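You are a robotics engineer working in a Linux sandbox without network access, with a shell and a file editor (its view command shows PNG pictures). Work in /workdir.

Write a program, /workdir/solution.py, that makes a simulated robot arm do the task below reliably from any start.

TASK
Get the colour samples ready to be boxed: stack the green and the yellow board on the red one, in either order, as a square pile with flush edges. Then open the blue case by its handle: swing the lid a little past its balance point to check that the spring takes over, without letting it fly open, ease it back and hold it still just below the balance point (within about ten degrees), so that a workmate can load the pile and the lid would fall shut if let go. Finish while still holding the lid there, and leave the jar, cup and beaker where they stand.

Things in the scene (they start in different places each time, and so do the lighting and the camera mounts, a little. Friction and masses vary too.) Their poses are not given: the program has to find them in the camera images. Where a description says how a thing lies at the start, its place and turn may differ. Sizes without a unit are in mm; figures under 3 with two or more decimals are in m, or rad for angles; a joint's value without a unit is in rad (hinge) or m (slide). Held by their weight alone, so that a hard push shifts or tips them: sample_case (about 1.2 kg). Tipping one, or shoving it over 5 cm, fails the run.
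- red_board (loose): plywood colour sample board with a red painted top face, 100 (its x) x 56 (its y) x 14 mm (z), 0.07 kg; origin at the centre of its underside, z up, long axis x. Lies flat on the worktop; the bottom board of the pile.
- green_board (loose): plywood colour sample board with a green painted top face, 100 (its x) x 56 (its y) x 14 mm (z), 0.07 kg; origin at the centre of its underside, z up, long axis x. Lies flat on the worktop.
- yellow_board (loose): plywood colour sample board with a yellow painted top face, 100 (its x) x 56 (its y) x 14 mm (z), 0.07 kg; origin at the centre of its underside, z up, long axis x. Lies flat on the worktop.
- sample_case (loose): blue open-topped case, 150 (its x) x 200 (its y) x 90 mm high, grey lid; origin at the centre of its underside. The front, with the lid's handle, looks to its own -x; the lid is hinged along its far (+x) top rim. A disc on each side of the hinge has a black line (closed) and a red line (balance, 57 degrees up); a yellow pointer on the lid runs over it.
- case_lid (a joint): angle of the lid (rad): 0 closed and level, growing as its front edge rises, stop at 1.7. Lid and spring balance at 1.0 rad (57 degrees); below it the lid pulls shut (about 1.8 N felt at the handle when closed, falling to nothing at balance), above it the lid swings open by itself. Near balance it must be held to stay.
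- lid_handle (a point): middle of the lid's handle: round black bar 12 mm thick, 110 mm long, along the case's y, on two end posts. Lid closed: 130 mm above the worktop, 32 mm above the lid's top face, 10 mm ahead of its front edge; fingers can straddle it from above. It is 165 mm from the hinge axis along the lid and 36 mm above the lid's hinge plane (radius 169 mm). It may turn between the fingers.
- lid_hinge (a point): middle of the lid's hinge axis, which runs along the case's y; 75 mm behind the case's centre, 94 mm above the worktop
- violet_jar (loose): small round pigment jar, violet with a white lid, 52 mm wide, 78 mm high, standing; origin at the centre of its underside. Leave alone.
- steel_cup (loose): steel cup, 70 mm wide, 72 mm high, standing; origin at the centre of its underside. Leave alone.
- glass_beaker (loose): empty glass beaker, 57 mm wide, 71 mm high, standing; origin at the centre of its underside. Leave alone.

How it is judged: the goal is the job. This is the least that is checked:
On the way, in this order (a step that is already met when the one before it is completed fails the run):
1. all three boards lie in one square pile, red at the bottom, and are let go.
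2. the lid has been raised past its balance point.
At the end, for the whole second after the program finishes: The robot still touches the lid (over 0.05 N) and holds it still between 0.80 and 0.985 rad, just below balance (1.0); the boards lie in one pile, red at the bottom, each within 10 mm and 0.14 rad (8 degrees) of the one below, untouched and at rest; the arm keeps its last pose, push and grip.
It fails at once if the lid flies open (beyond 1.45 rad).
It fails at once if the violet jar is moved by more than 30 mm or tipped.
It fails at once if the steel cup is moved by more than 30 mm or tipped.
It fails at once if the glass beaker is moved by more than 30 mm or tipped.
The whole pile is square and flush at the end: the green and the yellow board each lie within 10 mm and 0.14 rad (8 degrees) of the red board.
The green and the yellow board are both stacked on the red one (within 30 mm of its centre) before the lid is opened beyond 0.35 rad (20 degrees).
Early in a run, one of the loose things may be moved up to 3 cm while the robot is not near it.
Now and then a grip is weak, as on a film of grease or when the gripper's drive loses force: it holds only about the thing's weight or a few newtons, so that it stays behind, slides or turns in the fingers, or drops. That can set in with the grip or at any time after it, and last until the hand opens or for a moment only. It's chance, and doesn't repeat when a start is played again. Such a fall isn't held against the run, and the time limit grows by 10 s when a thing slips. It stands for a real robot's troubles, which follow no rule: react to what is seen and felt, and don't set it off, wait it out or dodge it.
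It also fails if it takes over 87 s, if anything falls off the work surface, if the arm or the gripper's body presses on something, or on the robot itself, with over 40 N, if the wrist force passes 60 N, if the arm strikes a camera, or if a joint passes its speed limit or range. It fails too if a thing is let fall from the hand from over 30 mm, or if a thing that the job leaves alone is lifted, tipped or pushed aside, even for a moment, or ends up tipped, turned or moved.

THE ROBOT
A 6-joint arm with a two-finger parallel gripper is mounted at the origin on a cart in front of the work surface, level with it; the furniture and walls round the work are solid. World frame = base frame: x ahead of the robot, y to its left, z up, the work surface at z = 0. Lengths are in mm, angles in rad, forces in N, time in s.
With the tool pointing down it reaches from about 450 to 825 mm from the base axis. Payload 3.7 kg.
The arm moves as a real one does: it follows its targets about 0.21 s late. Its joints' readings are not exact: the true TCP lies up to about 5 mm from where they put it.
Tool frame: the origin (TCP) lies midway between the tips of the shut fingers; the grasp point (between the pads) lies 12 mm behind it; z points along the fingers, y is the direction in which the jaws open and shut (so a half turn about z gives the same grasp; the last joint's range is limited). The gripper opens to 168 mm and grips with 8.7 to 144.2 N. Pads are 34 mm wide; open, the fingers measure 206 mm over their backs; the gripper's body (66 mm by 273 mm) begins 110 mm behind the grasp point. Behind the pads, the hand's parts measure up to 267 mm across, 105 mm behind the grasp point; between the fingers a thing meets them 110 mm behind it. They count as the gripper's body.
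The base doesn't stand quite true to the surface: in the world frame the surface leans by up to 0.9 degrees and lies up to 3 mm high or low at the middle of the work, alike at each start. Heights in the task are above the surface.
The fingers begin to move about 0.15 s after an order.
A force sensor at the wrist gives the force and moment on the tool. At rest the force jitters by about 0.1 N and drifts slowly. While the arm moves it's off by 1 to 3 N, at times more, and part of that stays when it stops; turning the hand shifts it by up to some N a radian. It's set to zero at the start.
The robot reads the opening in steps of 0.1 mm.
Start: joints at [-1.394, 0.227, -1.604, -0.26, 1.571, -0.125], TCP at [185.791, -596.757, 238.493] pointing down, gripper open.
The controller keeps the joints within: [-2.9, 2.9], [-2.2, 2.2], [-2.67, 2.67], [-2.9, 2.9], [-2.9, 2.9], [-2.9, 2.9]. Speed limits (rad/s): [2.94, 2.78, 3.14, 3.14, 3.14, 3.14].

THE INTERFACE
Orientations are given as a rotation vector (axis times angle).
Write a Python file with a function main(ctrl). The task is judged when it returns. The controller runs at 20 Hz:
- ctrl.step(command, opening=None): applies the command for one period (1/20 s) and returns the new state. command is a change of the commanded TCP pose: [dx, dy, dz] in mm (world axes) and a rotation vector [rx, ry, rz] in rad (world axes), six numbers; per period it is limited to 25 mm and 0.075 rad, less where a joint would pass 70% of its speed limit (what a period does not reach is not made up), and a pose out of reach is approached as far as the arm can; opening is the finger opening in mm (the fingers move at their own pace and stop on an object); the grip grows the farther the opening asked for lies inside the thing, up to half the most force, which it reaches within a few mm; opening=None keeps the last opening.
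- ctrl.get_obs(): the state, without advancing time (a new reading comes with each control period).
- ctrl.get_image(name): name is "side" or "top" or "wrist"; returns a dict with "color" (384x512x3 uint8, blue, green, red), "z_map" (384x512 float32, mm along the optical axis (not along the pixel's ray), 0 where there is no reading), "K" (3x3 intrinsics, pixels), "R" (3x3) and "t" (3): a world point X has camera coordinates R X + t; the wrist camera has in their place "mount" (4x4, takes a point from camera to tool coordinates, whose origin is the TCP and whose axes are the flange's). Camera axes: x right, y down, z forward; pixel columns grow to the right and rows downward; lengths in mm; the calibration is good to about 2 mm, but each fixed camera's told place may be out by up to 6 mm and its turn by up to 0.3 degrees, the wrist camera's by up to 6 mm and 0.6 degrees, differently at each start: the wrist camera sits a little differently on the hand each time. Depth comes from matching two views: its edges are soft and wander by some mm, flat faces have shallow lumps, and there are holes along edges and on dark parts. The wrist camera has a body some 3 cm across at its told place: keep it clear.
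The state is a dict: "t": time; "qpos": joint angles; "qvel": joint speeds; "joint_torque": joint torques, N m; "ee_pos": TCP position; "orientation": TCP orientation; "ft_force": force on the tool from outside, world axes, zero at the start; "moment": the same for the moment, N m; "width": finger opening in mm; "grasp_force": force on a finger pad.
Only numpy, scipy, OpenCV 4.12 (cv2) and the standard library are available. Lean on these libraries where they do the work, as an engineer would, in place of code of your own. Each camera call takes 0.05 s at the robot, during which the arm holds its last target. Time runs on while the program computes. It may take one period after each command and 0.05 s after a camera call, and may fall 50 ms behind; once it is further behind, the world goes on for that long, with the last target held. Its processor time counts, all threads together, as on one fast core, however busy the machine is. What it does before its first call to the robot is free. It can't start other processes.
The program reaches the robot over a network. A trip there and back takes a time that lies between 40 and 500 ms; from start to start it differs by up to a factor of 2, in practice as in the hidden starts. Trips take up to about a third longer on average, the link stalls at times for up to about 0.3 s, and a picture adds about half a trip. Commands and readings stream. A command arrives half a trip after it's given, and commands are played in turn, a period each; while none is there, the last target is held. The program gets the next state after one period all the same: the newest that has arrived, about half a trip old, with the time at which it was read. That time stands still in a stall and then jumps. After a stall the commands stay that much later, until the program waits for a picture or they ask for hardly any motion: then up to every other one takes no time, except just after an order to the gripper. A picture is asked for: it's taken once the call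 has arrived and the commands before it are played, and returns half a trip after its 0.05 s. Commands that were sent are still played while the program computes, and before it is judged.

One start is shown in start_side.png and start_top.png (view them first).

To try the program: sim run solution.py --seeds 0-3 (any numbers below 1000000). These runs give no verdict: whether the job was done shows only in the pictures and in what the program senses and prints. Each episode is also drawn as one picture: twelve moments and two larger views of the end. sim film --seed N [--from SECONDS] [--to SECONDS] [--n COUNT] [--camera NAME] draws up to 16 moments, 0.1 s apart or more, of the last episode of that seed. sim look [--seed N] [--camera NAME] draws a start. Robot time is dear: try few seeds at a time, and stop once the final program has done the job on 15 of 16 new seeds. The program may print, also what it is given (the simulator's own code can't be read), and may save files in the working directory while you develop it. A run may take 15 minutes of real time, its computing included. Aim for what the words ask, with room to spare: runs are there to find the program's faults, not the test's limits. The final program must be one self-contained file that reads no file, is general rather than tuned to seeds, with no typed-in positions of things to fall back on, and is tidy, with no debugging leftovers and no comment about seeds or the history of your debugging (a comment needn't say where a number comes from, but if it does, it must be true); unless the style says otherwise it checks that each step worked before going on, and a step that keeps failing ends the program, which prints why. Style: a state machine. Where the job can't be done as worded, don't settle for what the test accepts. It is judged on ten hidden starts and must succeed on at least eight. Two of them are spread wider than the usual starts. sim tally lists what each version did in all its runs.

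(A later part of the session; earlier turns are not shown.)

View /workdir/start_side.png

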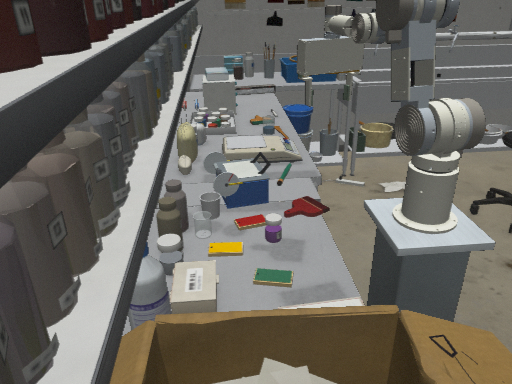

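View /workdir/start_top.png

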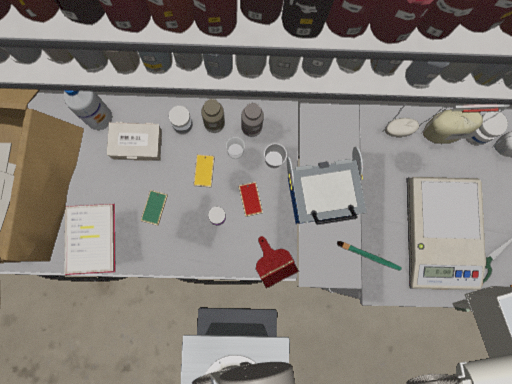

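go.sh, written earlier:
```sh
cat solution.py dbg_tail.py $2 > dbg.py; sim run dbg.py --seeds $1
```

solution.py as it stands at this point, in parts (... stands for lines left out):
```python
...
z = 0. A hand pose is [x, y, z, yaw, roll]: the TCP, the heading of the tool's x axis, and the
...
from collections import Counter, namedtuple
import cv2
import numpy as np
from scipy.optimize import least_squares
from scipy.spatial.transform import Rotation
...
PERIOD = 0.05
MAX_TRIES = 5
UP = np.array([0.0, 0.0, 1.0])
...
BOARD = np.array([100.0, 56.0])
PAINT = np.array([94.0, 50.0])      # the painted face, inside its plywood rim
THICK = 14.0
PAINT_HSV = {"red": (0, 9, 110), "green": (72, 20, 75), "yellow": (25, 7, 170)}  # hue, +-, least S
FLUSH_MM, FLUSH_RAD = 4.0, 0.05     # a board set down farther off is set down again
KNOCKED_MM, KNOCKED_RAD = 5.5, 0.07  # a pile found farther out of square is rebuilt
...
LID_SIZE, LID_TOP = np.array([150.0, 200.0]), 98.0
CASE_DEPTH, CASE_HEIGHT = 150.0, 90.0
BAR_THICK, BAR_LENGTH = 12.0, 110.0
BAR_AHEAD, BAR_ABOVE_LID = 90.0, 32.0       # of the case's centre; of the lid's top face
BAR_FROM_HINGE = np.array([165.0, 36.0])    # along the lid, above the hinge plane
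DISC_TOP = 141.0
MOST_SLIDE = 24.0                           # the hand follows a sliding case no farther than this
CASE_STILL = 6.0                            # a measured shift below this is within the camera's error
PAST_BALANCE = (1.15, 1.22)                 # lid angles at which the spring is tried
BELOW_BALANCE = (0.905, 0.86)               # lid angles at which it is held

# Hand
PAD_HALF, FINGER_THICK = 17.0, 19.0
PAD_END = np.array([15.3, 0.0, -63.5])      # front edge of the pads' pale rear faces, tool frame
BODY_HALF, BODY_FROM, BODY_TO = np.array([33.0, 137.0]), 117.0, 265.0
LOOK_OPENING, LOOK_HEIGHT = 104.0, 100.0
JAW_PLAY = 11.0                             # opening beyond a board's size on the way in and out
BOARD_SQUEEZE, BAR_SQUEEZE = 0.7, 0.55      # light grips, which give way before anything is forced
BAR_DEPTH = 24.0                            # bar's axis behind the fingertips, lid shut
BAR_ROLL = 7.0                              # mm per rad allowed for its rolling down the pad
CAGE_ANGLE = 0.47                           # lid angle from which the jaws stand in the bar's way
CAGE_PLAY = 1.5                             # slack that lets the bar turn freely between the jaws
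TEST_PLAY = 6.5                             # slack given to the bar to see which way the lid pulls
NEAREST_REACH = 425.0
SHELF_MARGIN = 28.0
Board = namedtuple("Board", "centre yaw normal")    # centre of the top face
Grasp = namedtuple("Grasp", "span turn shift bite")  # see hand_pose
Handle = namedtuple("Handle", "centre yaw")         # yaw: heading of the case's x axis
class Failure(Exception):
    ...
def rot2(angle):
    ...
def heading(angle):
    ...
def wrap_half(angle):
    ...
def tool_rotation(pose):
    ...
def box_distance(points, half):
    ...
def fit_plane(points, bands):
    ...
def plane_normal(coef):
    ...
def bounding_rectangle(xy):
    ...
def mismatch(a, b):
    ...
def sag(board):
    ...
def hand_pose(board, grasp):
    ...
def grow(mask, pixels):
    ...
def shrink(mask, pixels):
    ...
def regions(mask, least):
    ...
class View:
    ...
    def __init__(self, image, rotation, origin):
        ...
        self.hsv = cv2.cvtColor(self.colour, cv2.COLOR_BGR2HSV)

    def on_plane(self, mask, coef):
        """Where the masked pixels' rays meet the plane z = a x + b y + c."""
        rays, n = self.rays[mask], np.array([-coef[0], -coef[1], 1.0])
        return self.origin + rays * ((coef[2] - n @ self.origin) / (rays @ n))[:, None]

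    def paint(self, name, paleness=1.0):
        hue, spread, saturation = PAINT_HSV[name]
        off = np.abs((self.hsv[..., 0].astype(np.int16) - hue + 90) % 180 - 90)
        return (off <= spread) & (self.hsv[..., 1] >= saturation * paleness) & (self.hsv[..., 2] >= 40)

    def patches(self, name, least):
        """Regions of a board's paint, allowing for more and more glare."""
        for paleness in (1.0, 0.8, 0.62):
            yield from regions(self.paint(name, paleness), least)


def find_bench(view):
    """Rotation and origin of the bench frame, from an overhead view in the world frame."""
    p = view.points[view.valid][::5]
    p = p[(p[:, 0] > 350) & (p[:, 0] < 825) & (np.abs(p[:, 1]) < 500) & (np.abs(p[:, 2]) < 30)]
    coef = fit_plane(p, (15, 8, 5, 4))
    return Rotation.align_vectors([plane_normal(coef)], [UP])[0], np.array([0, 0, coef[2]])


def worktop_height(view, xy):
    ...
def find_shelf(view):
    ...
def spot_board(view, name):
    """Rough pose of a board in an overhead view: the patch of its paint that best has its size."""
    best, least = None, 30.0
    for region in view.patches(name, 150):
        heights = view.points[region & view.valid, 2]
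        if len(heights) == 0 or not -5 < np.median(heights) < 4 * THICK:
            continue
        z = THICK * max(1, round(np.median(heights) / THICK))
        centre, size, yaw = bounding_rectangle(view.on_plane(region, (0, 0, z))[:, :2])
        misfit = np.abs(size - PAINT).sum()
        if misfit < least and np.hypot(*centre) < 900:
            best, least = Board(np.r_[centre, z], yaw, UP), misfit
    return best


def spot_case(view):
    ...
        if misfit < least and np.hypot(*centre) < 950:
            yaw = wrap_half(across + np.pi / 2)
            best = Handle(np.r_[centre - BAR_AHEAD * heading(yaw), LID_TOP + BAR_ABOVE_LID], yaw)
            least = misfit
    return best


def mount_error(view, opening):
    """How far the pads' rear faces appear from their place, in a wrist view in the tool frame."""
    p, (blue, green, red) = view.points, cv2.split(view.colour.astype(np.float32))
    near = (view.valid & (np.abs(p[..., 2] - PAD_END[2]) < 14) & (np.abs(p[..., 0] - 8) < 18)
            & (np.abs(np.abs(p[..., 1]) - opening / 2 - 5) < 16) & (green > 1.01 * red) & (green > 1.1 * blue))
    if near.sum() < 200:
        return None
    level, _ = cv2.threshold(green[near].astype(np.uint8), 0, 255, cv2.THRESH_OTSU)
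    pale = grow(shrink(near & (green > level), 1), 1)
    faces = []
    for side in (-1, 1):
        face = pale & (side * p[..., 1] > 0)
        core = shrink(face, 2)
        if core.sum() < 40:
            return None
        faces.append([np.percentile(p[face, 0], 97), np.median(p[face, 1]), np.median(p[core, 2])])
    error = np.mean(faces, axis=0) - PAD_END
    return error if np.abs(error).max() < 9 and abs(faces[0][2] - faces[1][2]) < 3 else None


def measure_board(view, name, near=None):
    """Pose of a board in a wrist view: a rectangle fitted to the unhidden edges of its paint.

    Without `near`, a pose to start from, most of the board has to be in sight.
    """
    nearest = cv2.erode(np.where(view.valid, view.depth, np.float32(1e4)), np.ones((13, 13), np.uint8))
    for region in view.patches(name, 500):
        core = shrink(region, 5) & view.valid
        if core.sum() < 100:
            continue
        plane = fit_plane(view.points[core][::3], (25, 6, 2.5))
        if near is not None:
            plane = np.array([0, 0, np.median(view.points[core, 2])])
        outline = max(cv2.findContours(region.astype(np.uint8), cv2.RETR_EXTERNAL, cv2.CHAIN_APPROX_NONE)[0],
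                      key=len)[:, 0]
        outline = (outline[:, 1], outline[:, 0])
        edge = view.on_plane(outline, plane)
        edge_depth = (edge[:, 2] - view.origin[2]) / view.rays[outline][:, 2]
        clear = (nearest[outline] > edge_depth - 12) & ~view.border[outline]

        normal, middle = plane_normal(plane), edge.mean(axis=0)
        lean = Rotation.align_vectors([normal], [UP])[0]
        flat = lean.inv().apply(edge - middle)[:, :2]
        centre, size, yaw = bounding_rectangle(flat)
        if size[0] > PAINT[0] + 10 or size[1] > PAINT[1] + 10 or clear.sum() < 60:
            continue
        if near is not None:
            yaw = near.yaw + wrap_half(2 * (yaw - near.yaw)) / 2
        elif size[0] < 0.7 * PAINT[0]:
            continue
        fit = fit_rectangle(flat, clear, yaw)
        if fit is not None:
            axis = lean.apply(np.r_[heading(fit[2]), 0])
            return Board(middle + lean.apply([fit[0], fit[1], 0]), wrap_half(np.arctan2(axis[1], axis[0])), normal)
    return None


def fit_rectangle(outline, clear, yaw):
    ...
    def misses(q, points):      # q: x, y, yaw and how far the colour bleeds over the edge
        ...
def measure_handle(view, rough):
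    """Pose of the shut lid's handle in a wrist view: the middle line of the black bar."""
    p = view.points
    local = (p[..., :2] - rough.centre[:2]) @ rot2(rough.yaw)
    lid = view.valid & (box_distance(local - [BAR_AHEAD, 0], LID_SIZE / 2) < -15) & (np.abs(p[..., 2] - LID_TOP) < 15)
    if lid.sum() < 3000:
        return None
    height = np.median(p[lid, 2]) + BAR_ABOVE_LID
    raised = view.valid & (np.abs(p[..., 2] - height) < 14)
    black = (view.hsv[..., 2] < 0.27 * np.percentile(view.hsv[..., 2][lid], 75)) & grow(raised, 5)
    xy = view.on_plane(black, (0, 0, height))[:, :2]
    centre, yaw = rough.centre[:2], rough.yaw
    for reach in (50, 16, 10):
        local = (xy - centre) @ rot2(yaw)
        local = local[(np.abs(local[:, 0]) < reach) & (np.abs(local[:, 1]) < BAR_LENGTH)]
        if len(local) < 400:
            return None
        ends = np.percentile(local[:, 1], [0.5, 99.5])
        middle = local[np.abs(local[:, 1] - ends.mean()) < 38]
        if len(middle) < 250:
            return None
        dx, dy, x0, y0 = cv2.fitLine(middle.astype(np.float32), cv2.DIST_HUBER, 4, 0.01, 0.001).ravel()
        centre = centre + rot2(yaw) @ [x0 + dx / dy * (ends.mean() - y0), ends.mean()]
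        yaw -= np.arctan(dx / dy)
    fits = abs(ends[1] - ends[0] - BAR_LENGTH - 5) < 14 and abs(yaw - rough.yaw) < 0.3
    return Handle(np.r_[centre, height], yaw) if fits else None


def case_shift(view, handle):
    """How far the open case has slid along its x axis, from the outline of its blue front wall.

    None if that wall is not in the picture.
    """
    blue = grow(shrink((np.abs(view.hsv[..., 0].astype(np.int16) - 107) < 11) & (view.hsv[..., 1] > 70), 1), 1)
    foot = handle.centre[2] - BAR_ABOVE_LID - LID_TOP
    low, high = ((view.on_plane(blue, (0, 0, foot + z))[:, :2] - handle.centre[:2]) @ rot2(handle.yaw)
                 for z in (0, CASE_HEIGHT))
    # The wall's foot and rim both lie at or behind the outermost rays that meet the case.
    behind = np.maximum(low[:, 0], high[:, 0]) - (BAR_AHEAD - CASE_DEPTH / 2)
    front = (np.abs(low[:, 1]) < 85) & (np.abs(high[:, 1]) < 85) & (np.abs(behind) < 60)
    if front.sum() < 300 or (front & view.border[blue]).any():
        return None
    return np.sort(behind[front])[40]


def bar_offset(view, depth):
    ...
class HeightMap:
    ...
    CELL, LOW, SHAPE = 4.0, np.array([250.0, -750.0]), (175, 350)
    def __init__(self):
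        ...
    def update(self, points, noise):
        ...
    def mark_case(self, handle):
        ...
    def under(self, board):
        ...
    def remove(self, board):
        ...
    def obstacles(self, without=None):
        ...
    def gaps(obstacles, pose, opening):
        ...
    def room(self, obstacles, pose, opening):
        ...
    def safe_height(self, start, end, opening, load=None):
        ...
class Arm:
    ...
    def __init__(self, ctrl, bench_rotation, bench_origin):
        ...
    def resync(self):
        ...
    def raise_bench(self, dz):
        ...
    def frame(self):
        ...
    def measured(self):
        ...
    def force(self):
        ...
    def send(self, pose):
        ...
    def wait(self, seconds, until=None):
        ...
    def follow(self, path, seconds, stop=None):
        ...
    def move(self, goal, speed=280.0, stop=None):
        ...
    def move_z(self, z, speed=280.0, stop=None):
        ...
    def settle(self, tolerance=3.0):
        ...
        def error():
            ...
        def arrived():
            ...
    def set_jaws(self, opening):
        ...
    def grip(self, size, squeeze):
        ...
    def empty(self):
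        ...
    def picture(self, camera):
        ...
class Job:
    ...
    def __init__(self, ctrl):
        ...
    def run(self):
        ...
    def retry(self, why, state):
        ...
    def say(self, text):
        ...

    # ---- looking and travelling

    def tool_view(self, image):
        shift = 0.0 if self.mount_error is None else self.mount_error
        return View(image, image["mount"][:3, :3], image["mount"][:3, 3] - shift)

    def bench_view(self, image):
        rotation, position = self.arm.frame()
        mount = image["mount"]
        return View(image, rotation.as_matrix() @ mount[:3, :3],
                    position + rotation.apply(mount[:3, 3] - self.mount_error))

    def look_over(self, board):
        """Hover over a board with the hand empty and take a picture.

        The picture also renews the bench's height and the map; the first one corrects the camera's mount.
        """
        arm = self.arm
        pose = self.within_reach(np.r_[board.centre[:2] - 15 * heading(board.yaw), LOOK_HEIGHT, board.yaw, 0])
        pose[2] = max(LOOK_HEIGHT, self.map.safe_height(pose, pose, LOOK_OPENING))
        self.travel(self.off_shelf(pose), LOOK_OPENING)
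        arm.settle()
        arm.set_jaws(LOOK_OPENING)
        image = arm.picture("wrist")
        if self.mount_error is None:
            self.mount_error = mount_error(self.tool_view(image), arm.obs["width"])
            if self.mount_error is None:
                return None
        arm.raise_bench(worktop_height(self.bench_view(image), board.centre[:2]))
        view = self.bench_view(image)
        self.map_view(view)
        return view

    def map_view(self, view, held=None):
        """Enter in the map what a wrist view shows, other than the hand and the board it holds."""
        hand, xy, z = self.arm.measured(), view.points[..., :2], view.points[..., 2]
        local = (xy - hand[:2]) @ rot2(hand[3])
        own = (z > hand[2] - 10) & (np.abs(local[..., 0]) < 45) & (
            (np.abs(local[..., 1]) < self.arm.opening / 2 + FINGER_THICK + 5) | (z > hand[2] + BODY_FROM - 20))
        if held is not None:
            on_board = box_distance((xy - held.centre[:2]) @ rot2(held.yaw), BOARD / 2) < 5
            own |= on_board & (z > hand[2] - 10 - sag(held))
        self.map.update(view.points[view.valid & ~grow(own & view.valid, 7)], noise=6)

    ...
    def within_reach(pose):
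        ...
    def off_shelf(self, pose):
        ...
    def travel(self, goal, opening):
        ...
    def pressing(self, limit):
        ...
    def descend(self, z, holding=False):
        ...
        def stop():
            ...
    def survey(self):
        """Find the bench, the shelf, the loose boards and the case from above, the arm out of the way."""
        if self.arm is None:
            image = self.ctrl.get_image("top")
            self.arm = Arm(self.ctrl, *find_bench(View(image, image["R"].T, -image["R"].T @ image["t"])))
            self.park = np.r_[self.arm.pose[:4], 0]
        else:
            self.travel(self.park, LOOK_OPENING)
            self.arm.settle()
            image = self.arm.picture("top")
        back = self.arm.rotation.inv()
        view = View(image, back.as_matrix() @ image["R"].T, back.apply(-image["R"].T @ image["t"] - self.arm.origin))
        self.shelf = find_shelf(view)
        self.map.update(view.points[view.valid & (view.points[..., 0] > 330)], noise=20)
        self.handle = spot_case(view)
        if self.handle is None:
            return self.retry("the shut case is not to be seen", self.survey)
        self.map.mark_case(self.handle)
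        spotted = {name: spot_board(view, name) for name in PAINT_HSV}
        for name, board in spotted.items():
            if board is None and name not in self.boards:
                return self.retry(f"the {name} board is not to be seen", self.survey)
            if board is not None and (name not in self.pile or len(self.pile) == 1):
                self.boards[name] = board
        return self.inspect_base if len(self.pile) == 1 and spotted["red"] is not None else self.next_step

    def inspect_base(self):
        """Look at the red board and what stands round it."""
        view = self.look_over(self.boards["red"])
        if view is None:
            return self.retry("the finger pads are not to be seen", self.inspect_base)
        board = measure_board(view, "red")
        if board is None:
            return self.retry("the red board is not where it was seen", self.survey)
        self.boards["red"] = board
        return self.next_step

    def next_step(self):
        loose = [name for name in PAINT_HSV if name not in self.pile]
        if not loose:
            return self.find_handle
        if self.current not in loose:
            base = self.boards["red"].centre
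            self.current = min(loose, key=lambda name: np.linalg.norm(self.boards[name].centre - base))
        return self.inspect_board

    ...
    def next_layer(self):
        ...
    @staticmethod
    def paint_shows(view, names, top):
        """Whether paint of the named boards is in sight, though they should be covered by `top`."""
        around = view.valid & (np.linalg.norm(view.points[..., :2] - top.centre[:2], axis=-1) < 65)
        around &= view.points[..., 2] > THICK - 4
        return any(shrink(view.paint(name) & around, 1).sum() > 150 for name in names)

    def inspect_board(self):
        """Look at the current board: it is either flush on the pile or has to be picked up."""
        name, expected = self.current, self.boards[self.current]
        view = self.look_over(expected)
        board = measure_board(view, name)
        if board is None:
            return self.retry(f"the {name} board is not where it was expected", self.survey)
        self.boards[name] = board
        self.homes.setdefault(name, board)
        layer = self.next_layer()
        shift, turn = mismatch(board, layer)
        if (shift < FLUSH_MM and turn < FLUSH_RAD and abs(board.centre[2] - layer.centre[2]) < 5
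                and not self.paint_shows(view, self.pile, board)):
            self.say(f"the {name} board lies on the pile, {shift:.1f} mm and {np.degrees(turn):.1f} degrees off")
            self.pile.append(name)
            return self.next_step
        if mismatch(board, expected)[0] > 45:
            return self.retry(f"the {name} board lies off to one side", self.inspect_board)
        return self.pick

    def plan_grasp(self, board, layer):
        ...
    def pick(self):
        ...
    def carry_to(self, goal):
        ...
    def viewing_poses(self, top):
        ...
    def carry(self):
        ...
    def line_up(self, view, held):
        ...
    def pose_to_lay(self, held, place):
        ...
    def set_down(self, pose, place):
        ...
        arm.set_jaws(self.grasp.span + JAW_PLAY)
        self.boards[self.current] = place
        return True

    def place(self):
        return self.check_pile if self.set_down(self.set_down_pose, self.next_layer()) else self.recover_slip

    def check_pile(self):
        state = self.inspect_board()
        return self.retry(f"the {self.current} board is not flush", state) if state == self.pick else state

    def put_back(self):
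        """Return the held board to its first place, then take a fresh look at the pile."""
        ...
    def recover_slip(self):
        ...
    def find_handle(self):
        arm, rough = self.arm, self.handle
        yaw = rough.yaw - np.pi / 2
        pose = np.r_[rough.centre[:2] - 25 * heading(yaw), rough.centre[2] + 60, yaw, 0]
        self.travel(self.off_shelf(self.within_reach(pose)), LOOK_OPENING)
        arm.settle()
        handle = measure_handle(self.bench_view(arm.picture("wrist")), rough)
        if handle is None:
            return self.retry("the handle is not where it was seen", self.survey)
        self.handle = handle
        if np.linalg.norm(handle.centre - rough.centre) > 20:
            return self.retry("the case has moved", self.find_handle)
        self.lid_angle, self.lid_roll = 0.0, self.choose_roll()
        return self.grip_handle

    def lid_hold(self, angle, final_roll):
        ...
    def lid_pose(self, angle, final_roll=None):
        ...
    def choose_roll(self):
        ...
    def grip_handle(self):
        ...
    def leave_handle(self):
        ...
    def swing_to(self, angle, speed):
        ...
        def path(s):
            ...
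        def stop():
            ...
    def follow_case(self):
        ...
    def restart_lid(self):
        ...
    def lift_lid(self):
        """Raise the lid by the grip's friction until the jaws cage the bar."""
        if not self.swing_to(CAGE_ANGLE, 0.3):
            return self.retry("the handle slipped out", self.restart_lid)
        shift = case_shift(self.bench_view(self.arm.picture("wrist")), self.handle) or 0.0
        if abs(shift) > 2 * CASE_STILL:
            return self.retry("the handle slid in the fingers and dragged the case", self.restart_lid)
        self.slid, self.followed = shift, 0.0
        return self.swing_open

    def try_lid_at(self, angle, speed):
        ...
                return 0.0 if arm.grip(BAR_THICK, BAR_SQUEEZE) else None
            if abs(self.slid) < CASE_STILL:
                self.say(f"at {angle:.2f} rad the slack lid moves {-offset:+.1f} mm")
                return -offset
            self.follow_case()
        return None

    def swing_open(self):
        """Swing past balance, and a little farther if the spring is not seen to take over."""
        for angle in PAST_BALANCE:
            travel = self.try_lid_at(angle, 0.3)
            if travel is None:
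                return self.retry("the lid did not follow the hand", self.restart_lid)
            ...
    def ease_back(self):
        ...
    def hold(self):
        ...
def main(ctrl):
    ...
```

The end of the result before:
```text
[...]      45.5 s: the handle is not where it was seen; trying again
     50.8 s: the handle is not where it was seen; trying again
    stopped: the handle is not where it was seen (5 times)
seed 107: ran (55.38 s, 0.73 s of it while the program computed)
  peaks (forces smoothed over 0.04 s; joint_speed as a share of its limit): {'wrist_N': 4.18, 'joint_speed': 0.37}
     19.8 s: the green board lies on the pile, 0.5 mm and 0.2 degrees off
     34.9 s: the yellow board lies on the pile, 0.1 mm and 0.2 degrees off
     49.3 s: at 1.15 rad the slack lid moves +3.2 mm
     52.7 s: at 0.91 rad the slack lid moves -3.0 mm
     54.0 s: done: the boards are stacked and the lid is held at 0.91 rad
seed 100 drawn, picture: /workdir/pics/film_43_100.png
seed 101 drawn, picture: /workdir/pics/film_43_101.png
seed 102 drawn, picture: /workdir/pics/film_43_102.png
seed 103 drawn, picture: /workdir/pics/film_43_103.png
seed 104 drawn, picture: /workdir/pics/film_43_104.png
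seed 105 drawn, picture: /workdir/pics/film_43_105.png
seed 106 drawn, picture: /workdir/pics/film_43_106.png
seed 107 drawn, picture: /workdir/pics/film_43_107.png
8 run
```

```bash
cd /workdir; mkdir -p old; mv d/run* old/; cat > h.py <<'E'
def _hook(j):
    j.next_step=j.find_handle
    def stop(*a): raise Failure('probe '+str(a[:1]))
    j.retry=stop;j.grip_handle=stop
E
sh go.sh 103 h.py; sh go.sh 106 h.py
cat > t3.py <<'E'
import pickle,glob,cv2,numpy as np,sys
from solution import *
np.set_printoptions(precision=1,suppress=True,linewidth=170)
O=[]
for f in sorted(glob.glob('d/run*'))+sorted(glob.glob('old/run*')):
    L,I,S=pickle.load(open(f,'rb'))
    def V(i):
        n,w,ob,s,(rv,o),e=i;b=Rotation.from_rotvec(rv).inv();Rt=b*Rotation.from_rotvec(ob['orientation']);p=b.apply(ob['ee_pos']-o)
        return View(w,Rt.as_matrix()@w['mount'][:3,:3],p+Rt.apply(w['mount'][:3,3]-e)),p,Rt
    for i in [i for i in I if i[3]=='find_handle']:
        v,p,Rt=V(i);yaw=np.arctan2(*Rt.as_matrix()[1::-1,0])+np.pi/2
        H=measure_handle(v,Handle(np.r_[p[:2]+25*heading(yaw-np.pi/2),130],yaw))
        r=v.valid&(abs(v.points[...,2]-134)<10);r[:,:150]=0;r[:,290:]=0
        print(f,H and (H.centre,round(H.yaw,3)),r.sum(),np.percentile(v.hsv[r,2],[10,30,50,70]),np.percentile(v.hsv[v.valid&(abs(v.points[...,2]-100)<6),2],[25,75]))
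        if f[0]=='d':
            h=cv2.applyColorMap(np.clip(v.points[...,2]*1.5,0,255).astype('u1'),cv2.COLORMAP_TURBO);h[~v.valid]=0;O.append(np.hstack([v.colour,h]))
cv2.imwrite('m.png',cv2.resize(np.vstack(O),None,fx=1.5,fy=1.5))
E
python3 t3.py
```

View /workdir/m.png

```text
seed 103: ran (8.97 s, 0.23 s of it while the program computed)
  peaks (forces smoothed over 0.04 s; joint_speed as a share of its limit): {'wrist_N': 3.05, 'joint_speed': 0.28}
    d/run_df353c.pk
    stopped: probe ('the handle is not where it was seen',)
    survey@0.0 inspect_base@0.2 find_handle@4.3
seed 103 drawn, picture: /workdir/pics/film_44_103.png
1 run
seed 106: ran (9.1 s, 0.26 s of it while the program computed)
  peaks (forces smoothed over 0.04 s; joint_speed as a share of its limit): {'wrist_N': 2.44, 'joint_speed': 0.34}
    d/run_9ea589.pk
    stopped: probe ('the handle is not where it was seen',)
    survey@0.0 inspect_base@0.2 find_handle@4.1
seed 106 drawn, picture: /workdir/pics/film_45_106.png
1 run
d/run_9ea589.pk None 2212 [28. 37. 42. 47.] [107. 142.]
d/run_df353c.pk None 2306 [41. 47. 50. 53.] [118. 168.]
old/run_0e2694.pk (array([ 511. , -203.2,  130.8]), np.float64(-0.281)) 1973 [23. 28. 32. 38.] [124. 178.]
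old/run_0e2694.pk (array([ 511.2, -202.6,  130.8]), np.float64(-0.281)) 1924 [21. 26. 30. 36.] [119. 171.]
old/run_317b45.pk (array([ 475.6, -207.7,  133.5]), np.float64(0.161)) 2252 [25. 35. 43. 49.] [111. 195.]
old/run_8c7cc2.pk (array([ 479.3, -340.7,  132.4]), np.float64(0.214)) 2066 [38. 40. 42. 44.] [103. 157.]
old/run_9c71d1.pk (array([ 511., -203.,  131.]), np.float64(-0.273)) 1913 [24. 29. 33. 39.] [124. 178.]
old/run_9c71d1.pk (array([ 511.3, -202.9,  131.1]), np.float64(-0.28)) 1799 [22. 27. 30. 37.] [118. 171.]
old/run_b3b2d1.pk (array([ 498. , -283. ,  132.8]), np.float64(-0.222)) 1819 [13. 16. 20. 28.] [114. 165.]
old/run_be808d.pk (array([ 485.1, -327.1,  134.3]), np.float64(0.121)) 2019 [20. 25. 30. 42.] [108. 166.]
old/run_be808d.pk (array([ 485.6, -327.5,  134.3]), np.float64(0.122)) 1962 [19.  25.  29.  39.7] [108. 167.]
old/run_d683be.pk (array([ 489.3, -258.7,  131.8]), np.float64(-0.338)) 2075 [25. 31. 34. 41.] [130. 195.]
old/run_d683be.pk (array([ 489.7, -258.6,  131.6]), np.float64(-0.323)) 1840 [25. 30. 34. 40.] [128. 193.]
```

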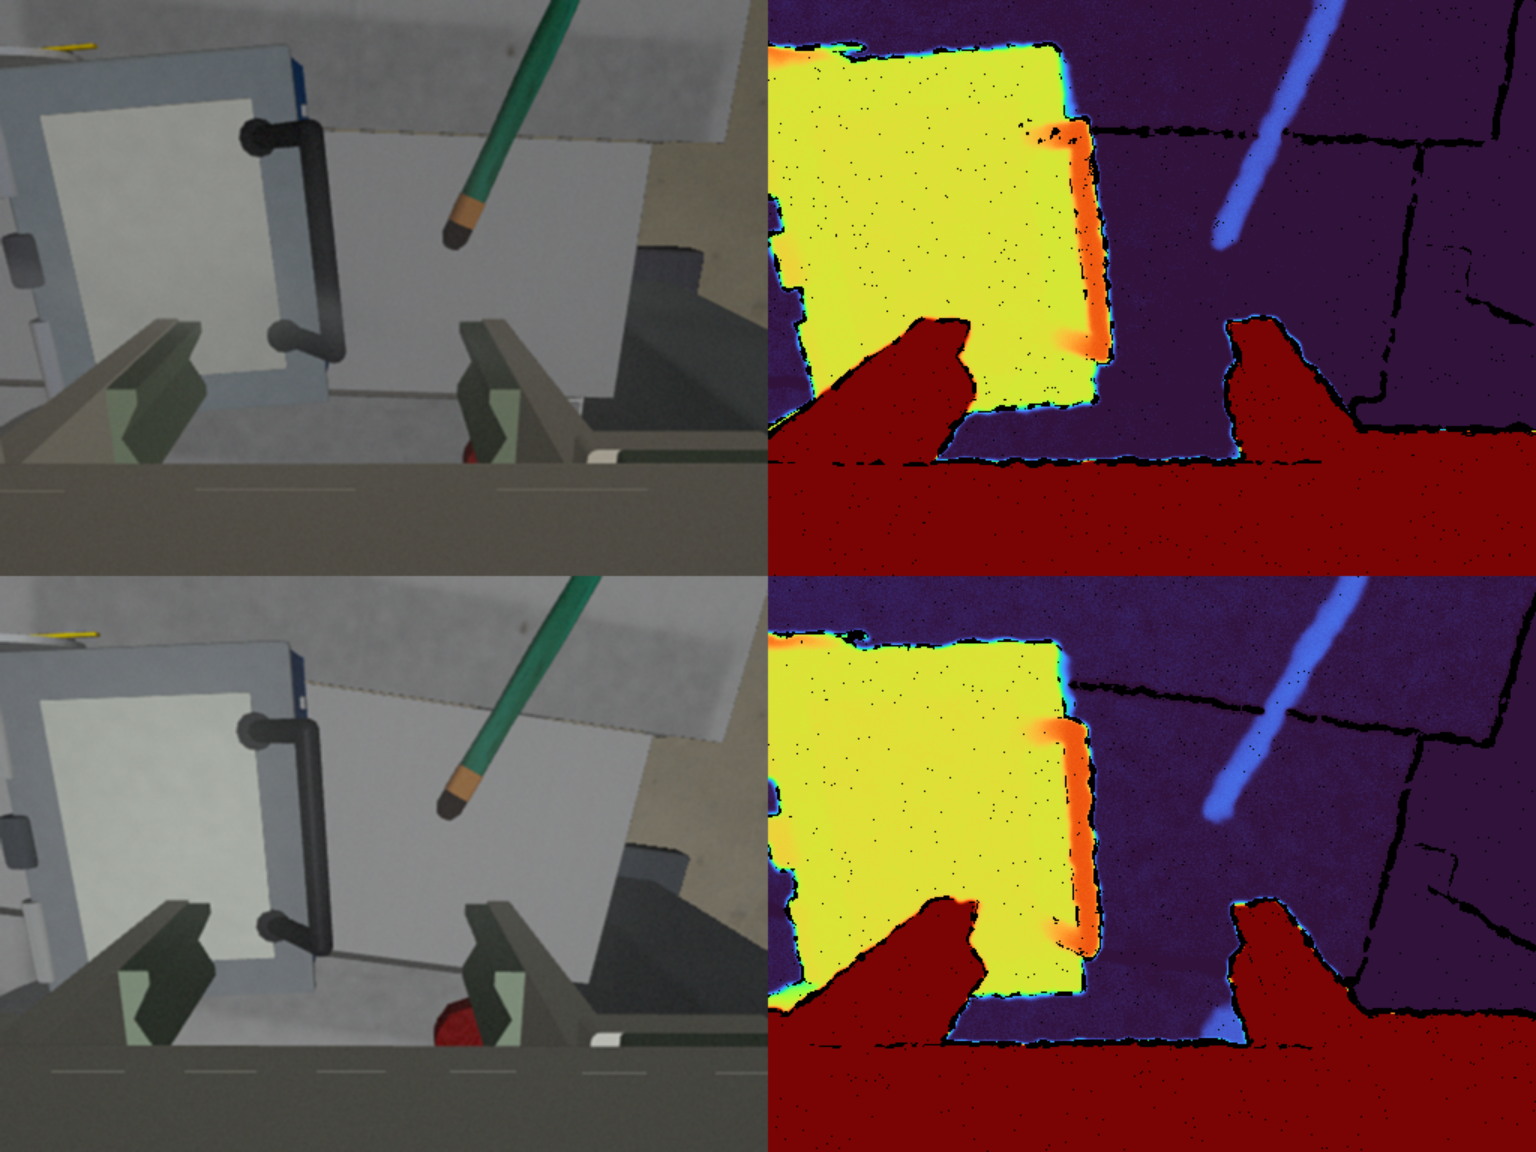

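```bash
cd /workdir; python3 - <<'E'
s=open('solution.py').read()
def rep(a,b):
    global s
    assert s.count(a)==1,a
    s=s.replace(a,b)
def between(a,b,new):
    global s
    i=s.index(a);j=s.index(b,i);s=s[:i]+new+s[j:]
between("    def paint(self","\n\ndef find_bench",'''    def has_hue(self, hue, spread):
        return np.abs((self.hsv[..., 0].astype(np.int16) - hue + 90) % 180 - 90) <= spread

    def paint(self, name, paleness=1.0):
        hue, spread, saturation = PAINT_HSV[name]
        return self.has_hue(hue, spread) & (self.hsv[..., 1] >= saturation * paleness) & (self.hsv[..., 2] >= 40)

    def patches(self, name, least):
        """Regions of a board's paint: as it looks in a clear picture, then as under glare or a smudge."""
        yield from regions(self.paint(name), least)
        chroma = np.ptp(self.colour, axis=2) * self.has_hue(*PAINT_HSV[name][:2])
        strongest = cv2.dilate(chroma, np.ones((13, 13), np.uint8))
        yield from regions((chroma > 0.62 * strongest) & (chroma > 12), least)
        yield from regions(self.paint(name, 0.7), least)

    def dark_parts(self, width):
        """Colourless things up to `width` pixels wide that are darker than what lies round them."""
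        value = self.hsv[..., 2]
        around = cv2.morphologyEx(value, cv2.MORPH_CLOSE, np.ones((width, width), np.uint8)).astype(float)
        darkest = cv2.erode(value, np.ones((9, 9), np.uint8))
        return (value < 0.85 * around) & (value < (around + darkest) / 2) & (np.ptp(self.colour, axis=2) < 22)
''')
rep("black = (view.hsv[..., 2] < 0.27 * np.percentile(view.hsv[..., 2][lid], 75)) & grow(raised, 5)","black = view.dark_parts(31) & grow(raised, 4)")
rep("(np.abs(view.hsv[..., 0].astype(np.int16) - 107) < 11)","view.has_hue(107, 10)")
open('solution.py','w').write(s)
E
python3 t3.py | cut -c1-90
cat > t4.py <<'E'
import pickle,glob,cv2,numpy as np,collections,time
from solution import *
rng=np.random.default_rng(0)
def smudge(w,cx,cy,a=.6):
    v,u=np.indices((384,512));s=rng.uniform(20,60);A=(a*np.exp(-((u-cx)**2+(v-cy)**2)/2/s/s))[...,None];c=w['color'].astype(float)
    return dict(w,color=np.clip(c*(1-A)+A*np.median(c[:300].reshape(-1,3),0)+rng.normal(0,2,c.shape)*A,0,255).astype('u1'))
R=collections.defaultdict(list)
for f in sorted(glob.glob('old/run*')):
    L,I,S=pickle.load(open(f,'rb'))
    def V(i,w=None):
        n,w0,ob,s,(rv,o),e=i;w=w or w0;b=Rotation.from_rotvec(rv).inv();Rt=b*Rotation.from_rotvec(ob['orientation']);p=b.apply(ob['ee_pos']-o)
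        return View(w,Rt.as_matrix()@w['mount'][:3,:3],p+Rt.apply(w['mount'][:3,3]-e)),p,Rt
    T=lambda w,e=0:View(w,w['mount'][:3,:3],w['mount'][:3,3]-e)
    for i in I[1:]:
        if i[0]!='wrist':continue
        v,p,Rt=V(i);yaw=np.arctan2(*Rt.as_matrix()[1::-1,0])
        for k in range(3):
            w=smudge(i[1],rng.uniform(170,300),rng.uniform(90,260));u=V(i,w)[0]
            if i[3]=='inspect_base':
                for cx in(85,335):
                    e=mount_error(T(smudge(i[1],cx+rng.normal()*20,285)),104);R['mount'].append(np.nan if e is None else abs(e-mount_error(T(i[1]),104)).max())
            if i[3] in('inspect_base','inspect_board','check_pile','carry'):
                for n in PAINT_HSV:
                    a=measure_board(v,n);near=None
                    if i[3]=='carry' and(a is None or a.centre[2]<p[2]): near=Board(np.zeros(3),wrap_half(yaw),UP);a=measure_board(v,n,near)
                    if a is None or np.linalg.norm(a.centre[:2]-p[:2])>60:continue
                    b=measure_board(u,n,near);R[n+('N' if near else '')].append(np.nan if b is None else mismatch(a,b)[0]+50*mismatch(a,b)[1])
            if i[3]=='find_handle':
                h=Handle(np.r_[p[:2]+25*heading(yaw),130],yaw+np.pi/2);a,b=measure_handle(v,h),measure_handle(u,h);H=a
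                R['handle'].append(np.nan if b is None else abs((a.centre-b.centre)[:2]@heading(a.yaw))+100*abs(a.yaw-b.yaw))
            if i[3] in('swing_open','ease_back'):
                a,b=bar_offset(T(i[1],i[5]),13),bar_offset(T(smudge(i[1],215,195),i[5]),13);R['bar'].append(np.nan if b is None else abs(a-b))
                a,b=case_shift(v,H),case_shift(V(i,smudge(i[1],rng.uniform(330,430),rng.uniform(90,260)))[0],H)
                if a is not None:R['case'].append(np.nan if b is None else abs(a-b))
for f in sorted(glob.glob('d/start*')):
    D=pickle.load(open(f,'rb'));im=D['top'];Rb,o=find_bench(View(im,im['R'].T,-im['R'].T@im['t']));b=Rb.inv()
    F=lambda im:View(im,b.as_matrix()@im['R'].T,b.apply(-im['R'].T@im['t']-o))
    for n in PAINT_HSV:
        a=spot_board(F(im),n);c=im['K']@(im['R']@(Rb.apply(a.centre)+o)+im['t'])
        s=spot_board(F(D['side']),n);R['side'].append(np.nan if s is None else mismatch(a,s)[0])
        for k in range(2):
            s=spot_board(F(smudge(im,*(c[:2]/c[2]+rng.normal(0,15,2)))),n);R['top'+n].append(np.nan if s is None else mismatch(a,s)[0])
for k,x in R.items():x=np.array(x);print(k,len(x),'none',np.isnan(x).sum(),np.nanpercentile(x,[50,90,100]).round(1))
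E
python3 t4.py
```

```text
d/run_9ea589.pk (array([ 518.1, -324.8,  132.5]), np.float64(0.102)) 2212 [28. 37. 42. 47.
d/run_df353c.pk (array([ 515.7, -300.7,  133.3]), np.float64(0.165)) 2306 [41. 47. 50. 53.
old/run_0e2694.pk (array([ 511.8, -202.4,  130.8]), np.float64(-0.252)) 1973 [23. 28. 32. 
old/run_0e2694.pk (array([ 511.7, -202.7,  130.8]), np.float64(-0.258)) 1924 [21. 26. 30. 
old/run_317b45.pk (array([ 476. , -207.9,  133.5]), np.float64(0.152)) 2252 [25. 35. 43. 4
old/run_8c7cc2.pk (array([ 478.1, -340.9,  132.4]), np.float64(0.204)) 2066 [38. 40. 42. 4
old/run_9c71d1.pk None 1913 [24. 29. 33. 39.] [124. 178.]
old/run_9c71d1.pk (array([ 511.8, -202.6,  131.1]), np.float64(-0.258)) 1799 [22. 27. 30. 
old/run_b3b2d1.pk (array([ 497.8, -282.8,  132.8]), np.float64(-0.216)) 1819 [13. 16. 20. 
old/run_be808d.pk (array([ 484.2, -327.2,  134.3]), np.float64(0.111)) 2019 [20. 25. 30. 4
old/run_be808d.pk (array([ 484.8, -327.5,  134.3]), np.float64(0.117)) 1962 [19.  25.  29.
old/run_d683be.pk (array([ 489.8, -258.4,  131.8]), np.float64(-0.329)) 2075 [25. 31. 34. 
old/run_d683be.pk (array([ 489.6, -258.1,  131.6]), np.float64(-0.332)) 1840 [25. 30. 34. 
Traceback (most recent call last):
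  File "/workdir/t4.py", line 16, in <module>
    v,p,Rt=V(i);yaw=np.arctan2(*Rt.as_matrix()[1::-1,0])
           ~^^^
  File "/workdir/t4.py", line 12, in V
    return View(w,Rt.as_matrix()@w['mount'][:3,:3],p+Rt.apply(w['mount'][:3,3]-e)),p,Rt
                                                              ~~~~~~~~~~~~~~~~^~
TypeError: unsupported operand type(s) for -: 'float' and 'NoneType'
```

```bash
cd /workdir; sed -i 's/n,w0,ob,s,(rv,o),e=i;/n,w0,ob,s,(rv,o),e=i;e=I[-1][5];/' t4.py; cat > t5.py <<'E'
import pickle,glob,cv2,numpy as np,sys
from solution import *
O=[]
for f in sorted(glob.glob('d/run*'))+sorted(glob.glob('old/run*')):
    L,I,S=pickle.load(open(f,'rb'))
    def V(i):
        n,w,ob,s,(rv,o),e=i;b=Rotation.from_rotvec(rv).inv();Rt=b*Rotation.from_rotvec(ob['orientation']);p=b.apply(ob['ee_pos']-o)
        return View(w,Rt.as_matrix()@w['mount'][:3,:3],p+Rt.apply(w['mount'][:3,3]-e)),p,Rt
    for i in [i for i in I if i[3]=='find_handle']:
        v,p,Rt=V(i);yaw=np.arctan2(*Rt.as_matrix()[1::-1,0])+np.pi/2
        H=measure_handle(v,Handle(np.r_[p[:2]+25*heading(yaw-np.pi/2),130],yaw))
        lid=v.valid&(abs(v.points[...,2]-100)<6);lab=regions(shrink(lid,3)&(v.hsv[...,2]>np.percentile(v.hsv[lid,2],75)*.88),3000)
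        ly=wrap_half(bounding_rectangle(v.on_plane(lab[0],(0,0,100))[:,:2])[2]+np.pi/2)
        print(f,H and round(H.yaw,3),'label',round(ly,3))
        m=v.dark_parts(31)&grow(v.valid&(abs(v.points[...,2]-132)<14),4);c=cv2.convertScaleAbs(v.colour,alpha=1.4);c[m,2]=160;O.append(cv2.resize(c[55:275,150:290],None,fx=2,fy=2,interpolation=0))
O+=[O[0]*0]*(14-len(O));cv2.imwrite('m.png',np.vstack([np.hstack(O[:7]),np.hstack(O[7:])]))
E
python3 t5.py
```

View /workdir/m.png

```text
d/run_9ea589.pk 0.102 label 0.103
d/run_df353c.pk 0.165 label 0.167
old/run_0e2694.pk -0.252 label -0.265
old/run_0e2694.pk -0.258 label -0.265
old/run_317b45.pk 0.152 label 0.158
old/run_8c7cc2.pk 0.204 label 0.205
old/run_9c71d1.pk None label -0.264
old/run_9c71d1.pk -0.258 label -0.262
old/run_b3b2d1.pk -0.216 label -0.222
old/run_be808d.pk 0.111 label 0.11
old/run_be808d.pk 0.117 label 0.112
old/run_d683be.pk -0.329 label -0.333
old/run_d683be.pk -0.332 label -0.336
```

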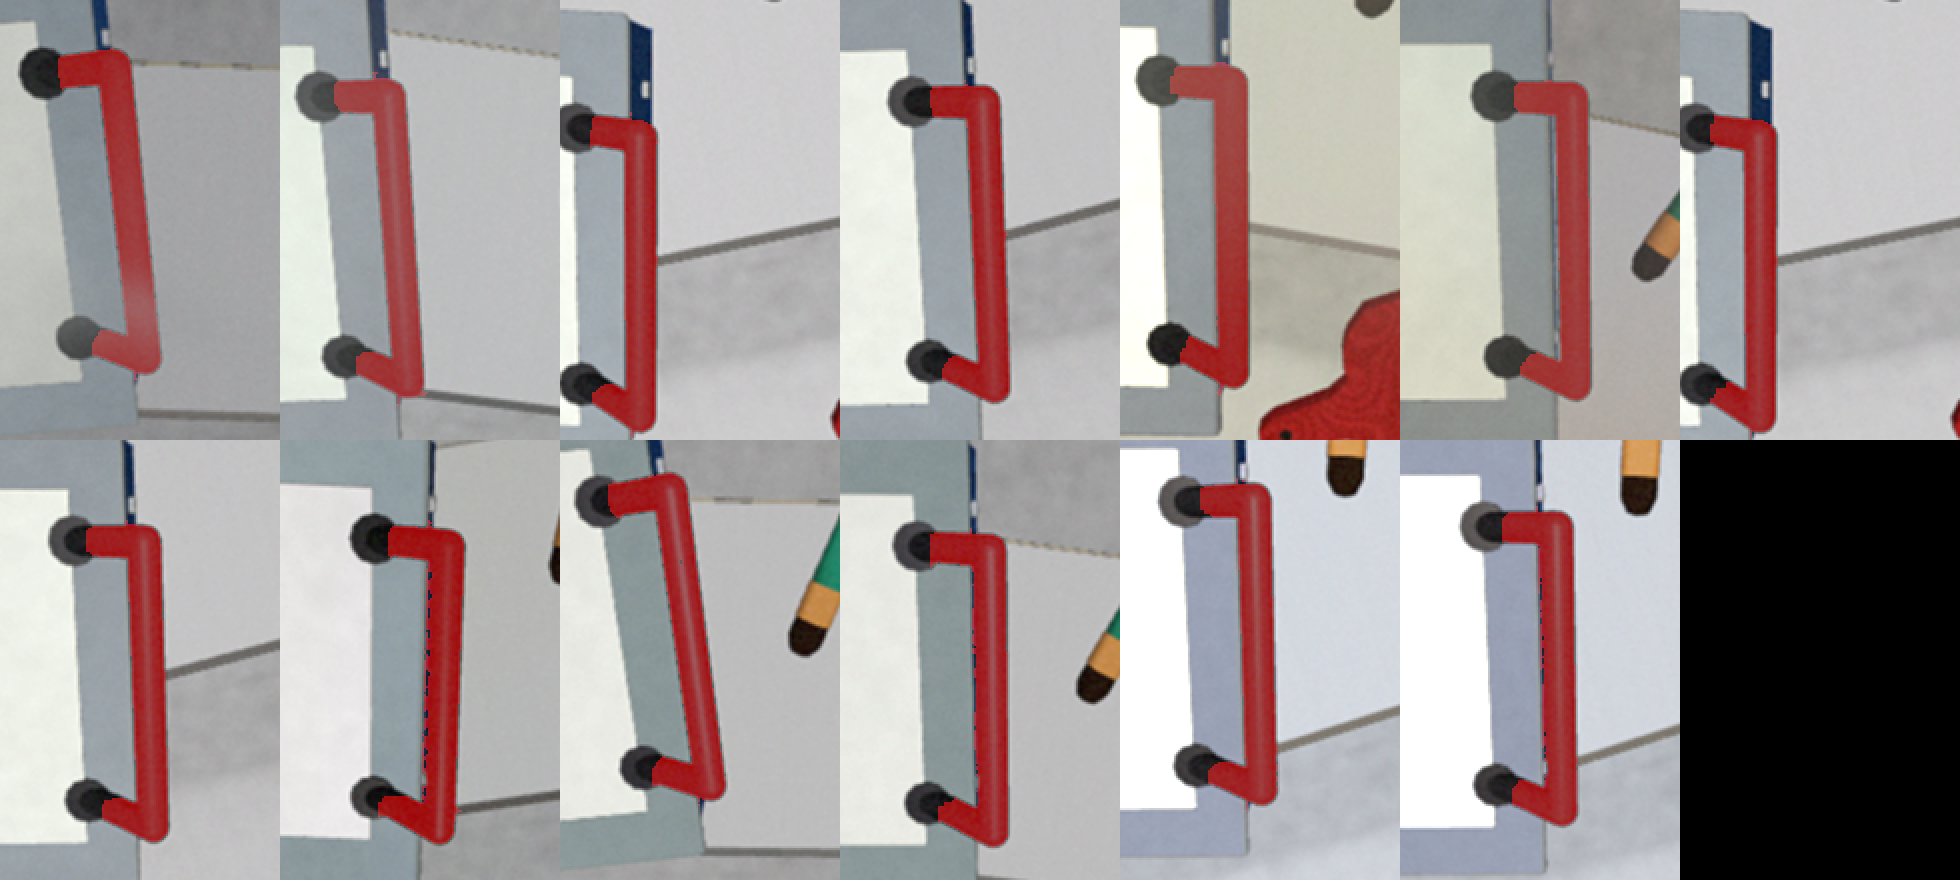

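```bash
cd /workdir; python3 - <<'E'
s=open('solution.py').read()
def rep(a,b):
    global s
    assert s.count(a)==1,a
    s=s.replace(a,b)
rep('''    black = view.dark_parts(31) & grow(raised, 4)
    xy = view.on_plane(black, (0, 0, height))[:, :2]
''','''    black = regions(view.dark_parts(31) & grow(shrink(grow(raised, 1), 3), 6), 250)
    xy = view.on_plane(np.any(black, axis=0) & np.ones_like(raised), (0, 0, height))[:, :2]
''')
rep('''    black = regions(view.dark_parts(31) & grow(shrink(grow(raised, 1), 3), 6), 250)
    xy = view.on_plane(np.any(black, axis=0) & np.ones_like(raised), (0, 0, height))[:, :2]
''','''    black = regions(view.dark_parts(31) & grow(raised, 4), 250)
    if not black:
        return None
    xy = view.on_plane(np.any(black, axis=0), (0, 0, height))[:, :2]
''')
open('solution.py','w').write(s)
E
python3 t5.py; python3 t4.py
```

```text
d/run_9ea589.pk 0.102 label 0.103
d/run_df353c.pk 0.165 label 0.167
old/run_0e2694.pk -0.264 label -0.265
old/run_0e2694.pk -0.258 label -0.265
old/run_317b45.pk 0.15 label 0.158
old/run_8c7cc2.pk 0.204 label 0.205
old/run_9c71d1.pk -0.257 label -0.264
old/run_9c71d1.pk -0.258 label -0.262
old/run_b3b2d1.pk -0.217 label -0.222
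old/run_be808d.pk 0.111 label 0.11
old/run_be808d.pk 0.117 label 0.112
old/run_d683be.pk -0.328 label -0.333
old/run_d683be.pk -0.332 label -0.336
mount 42 none 27 [0.3 0.7 1. ]
red 21 none 0 [0.4 1.  1.3]
yellow 63 none 0 [0.5 1.  1.6]
green 63 none 2 [0.3 1.3 1.6]
yellowN 18 none 0 [0.3 1.2 1.4]
handle 33 none 0 [0.2 0.5 1.1]
bar 48 none 1 [0.  0.2 0.5]
case 33 none 0 [0.1 0.3 0.7]
redN 9 none 0 [0.5 1.4 2.8]
side 24 none 1 [ 8.2 11.3 12.5]
topred 16 none 0 [0.5 1.5 2. ]
topgreen 16 none 0 [0.5 0.7 1.5]
topyellow 16 none 0 [0.3 0.4 0.5]
```

```bash
cd /workdir; python3 - <<'E'
s=open('solution.py').read()
def rep(a,b):
    global s
    assert s.count(a)==1,a
    s=s.replace(a,b)
def between(a,b,new):
    global s
    i=s.index(a);j=s.index(b,i);s=s[:i]+new+s[j:]
between("def mount_error(","def measure_board",'''def mount_error(view, opening):
    """How far the pads' rear faces appear from their place, in a wrist view in the tool frame."""
    p, (blue, green, red) = view.points, cv2.split(view.colour.astype(np.float32))
    greenish = view.valid & (green > 1.01 * red) & (green > 1.1 * blue)
    errors = []
    for side in (-1, 1):
        place = PAD_END + [0, side * opening / 2, 0] if side > 0 else (PAD_END + [0, opening / 2, 0]) * [1, -1, 1]
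        near = greenish & np.all(np.abs(p - place + [7, 0, 0]) < [18, 16, 14], axis=-1)
        if near.sum() < 200:
            continue
        level, _ = cv2.threshold(green[near].astype(np.uint8), 0, 255, cv2.THRESH_OTSU)
        face = grow(shrink(near & (green > level), 1), 1)
        core = shrink(face, 2)
        if core.sum() < 150:
            continue
        error = np.array([np.percentile(p[face, 0], 97), np.median(p[face, 1]), np.median(p[core, 2])]) - place
        if np.abs(error).max() < 9 and 7 < np.ptp(np.percentile(p[face, 1], [2, 98])) < 12:
            errors.append(error)
    return np.mean(errors, axis=0) if errors and np.ptp(errors, axis=0).max() < 3 else None


''')
rep("        place = PAD_END + [0, side * opening / 2, 0] if side > 0 else (PAD_END + [0, opening / 2, 0]) * [1, -1, 1]\n","        place = (PAD_END + [0, opening / 2, 0]) * [1, side, 1]\n")
rep("np.array([15.3, 0.0, -63.5])      # front edge of the pads' pale rear faces, tool frame","np.array([15.3, 5.6, -63.5])      # front edge of a shut pad's pale rear face, tool frame")
between("    def look_over(","    def map_view",'''    def calibrate(self):
        """Correct the wrist camera's mount by the finger pads, trying other openings if they are unclear."""
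        for opening in (LOOK_OPENING, 75.0, 45.0, LOOK_OPENING):
            self.arm.set_jaws(opening)
            self.mount_error = mount_error(self.tool_view(self.arm.picture("wrist")), self.arm.obs["width"])
            if self.mount_error is not None:
                return
        raise Failure("the wrist camera does not show the finger pads")

    def look_at(self, name):
        """Hover over a board with the hand empty and measure it, from a second place if need be.

        The picture also renews the bench's height and the map. Returns it and the board, or None for that.
        """
        arm, rough = self.arm, self.boards[name]
        for offset in ((15, 0), (45, 50)):
            pose = self.within_reach(np.r_[rough.centre[:2] - rot2(rough.yaw) @ offset, LOOK_HEIGHT, rough.yaw, 0])
            pose[2] = max(LOOK_HEIGHT, self.map.safe_height(pose, pose, LOOK_OPENING))
            self.travel(self.off_shelf(pose), LOOK_OPENING)
            arm.settle()
            if self.mount_error is None:
                self.calibrate()
            arm.set_jaws(LOOK_OPENING)
            image = arm.picture("wrist")
            arm.raise_bench(worktop_height(self.bench_view(image), rough.centre[:2]))
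            view = self.bench_view(image)
            self.map_view(view)
            board = measure_board(view, name)
            if board is not None:
                break
        return view, board

''')
rep('''        view = self.look_over(self.boards["red"])
        if view is None:
            return self.retry("the finger pads are not to be seen", self.inspect_base)
        board = measure_board(view, "red")
''','''        _, board = self.look_at("red")
''')
rep('''        view = self.look_over(expected)
        board = measure_board(view, name)
''','''        view, board = self.look_at(name)
''')
rep('''        back = self.arm.rotation.inv()
        view = View(image, back.as_matrix() @ image["R"].T, back.apply(-image["R"].T @ image["t"] - self.arm.origin))
''','''        view = self.fixed_view(image)
''')
rep('''    def bench_view(self, image):''','''    def fixed_view(self, image):
        back = self.arm.rotation.inv()
        return View(image, back.as_matrix() @ image["R"].T, back.apply(-image["R"].T @ image["t"] - self.arm.origin))

    def bench_view(self, image):''')
rep('''        for name, board in spotted.items():
''','''        if any(board is None for board in spotted.values()):
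            side = self.fixed_view(self.arm.picture("side"))
            spotted = {name: board or spot_board(side, name) for name, board in spotted.items()}
        for name, board in spotted.items():
''')
rep("Rough pose of a board in an overhead view","Rough pose of a board in a fixed camera's view")
rep("        pose = np.r_[rough.centre[:2] - 25 * heading(yaw),","        back = 25 + 30 * (self.tries[NO_HANDLE] % 3)     # another viewpoint after a miss\n        pose = np.r_[rough.centre[:2] - back * heading(yaw),")
rep('''        back = 25 + 30 * (self.tries[NO_HANDLE] % 3)     # another viewpoint after a miss
        pose = np.r_[rough.centre[:2] - back * heading(yaw), rough.centre[2] + 60, yaw, 0]
        self.travel(self.off_shelf(self.within_reach(pose)), LOOK_OPENING)
        arm.settle()
        handle = measure_handle(self.bench_view(arm.picture("wrist")), rough)
        if handle is None:
''','''        for offset in ((25, 0), (70, 15)):
            pose = np.r_[rough.centre[:2] - rot2(yaw) @ offset, rough.centre[2] + 60, yaw, 0]
            self.travel(self.off_shelf(self.within_reach(pose)), LOOK_OPENING)
            arm.settle()
            handle = measure_handle(self.bench_view(arm.picture("wrist")), rough)
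            if handle is not None:
                break
        else:
''')
open('solution.py','w').write(s)
E
cat > t6.py <<'E'
import pickle,glob,numpy as np
from solution import *
T=lambda w:View(w,w['mount'][:3,:3],w['mount'][:3,3])
for f in sorted(glob.glob('d/start*')): print(mount_error(T(pickle.load(open(f,'rb'))['w80']),80))
for f in sorted(glob.glob('*/run*')):
    L,I,S=pickle.load(open(f,'rb'));print(I[-1][5].round(1),[None if (e:=mount_error(T(i[1]),i[2]['width'])) is None else round(float(abs(e-I[-1][5]).max()),1) for i in I if i[3] in('inspect_base','inspect_board','check_pile','find_handle')])
L,I=pickle.load(open('d/p1.pk','rb'));print(mount_error(T(I['case1'][0]),50))
E
python3 t6.py; python3 t4.py | head -1
```

```text
[-4.02182278  1.35604785 -2.54596932]
[-3.10850456 -4.35563106 -2.07671691]
[-4.65417293  0.52143302 -0.37706374]
[-0.53321737 -0.25196025 -3.29524757]
[ 0.61994877 -0.26309995  3.53066173]
[3.39063293 1.04252127 2.41293531]
[-1.02445254  1.48378116 -5.48910132]
[-1.56348641 -1.98054223 -1.74117462]
[-0.2  0.3 -2.7] [0.0, 0.1]
[-2.8  2.3 -0.8] [0.0, 0.2]
[-1.5 -2.  -1.6] [0.0, 0.1, 0.1, 0.1, 0.0, 0.0, 0.1]
[-3.  -4.4 -2. ] [0.1, 0.1, 0.1, 0.2, 0.1, 0.1]
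[-3.5  0.9 -1.3] [0.1, 0.1, 0.1, 0.1, 0.1, 0.1]
[-1.5 -2.  -1.6] [0.0, 0.1, 0.1, 0.0, 0.1, 0.1, 0.0]
[-4.7  0.6 -0.4] [0.0, 0.0, 0.1, 0.1, 0.1, 0.1]
[-4.7 -1.7 -3. ] [0.0, 0.1, 0.0, 0.1, 0.1, 0.1, 0.0]
[3.4 1.  2.5] [0.0, 0.1, 0.1, 0.1, 0.1, 0.0, 0.1]
[-2.86616068 -4.2853137  -2.05980787]
mount 42 none 0 [0.4 0.4 0.4]
```

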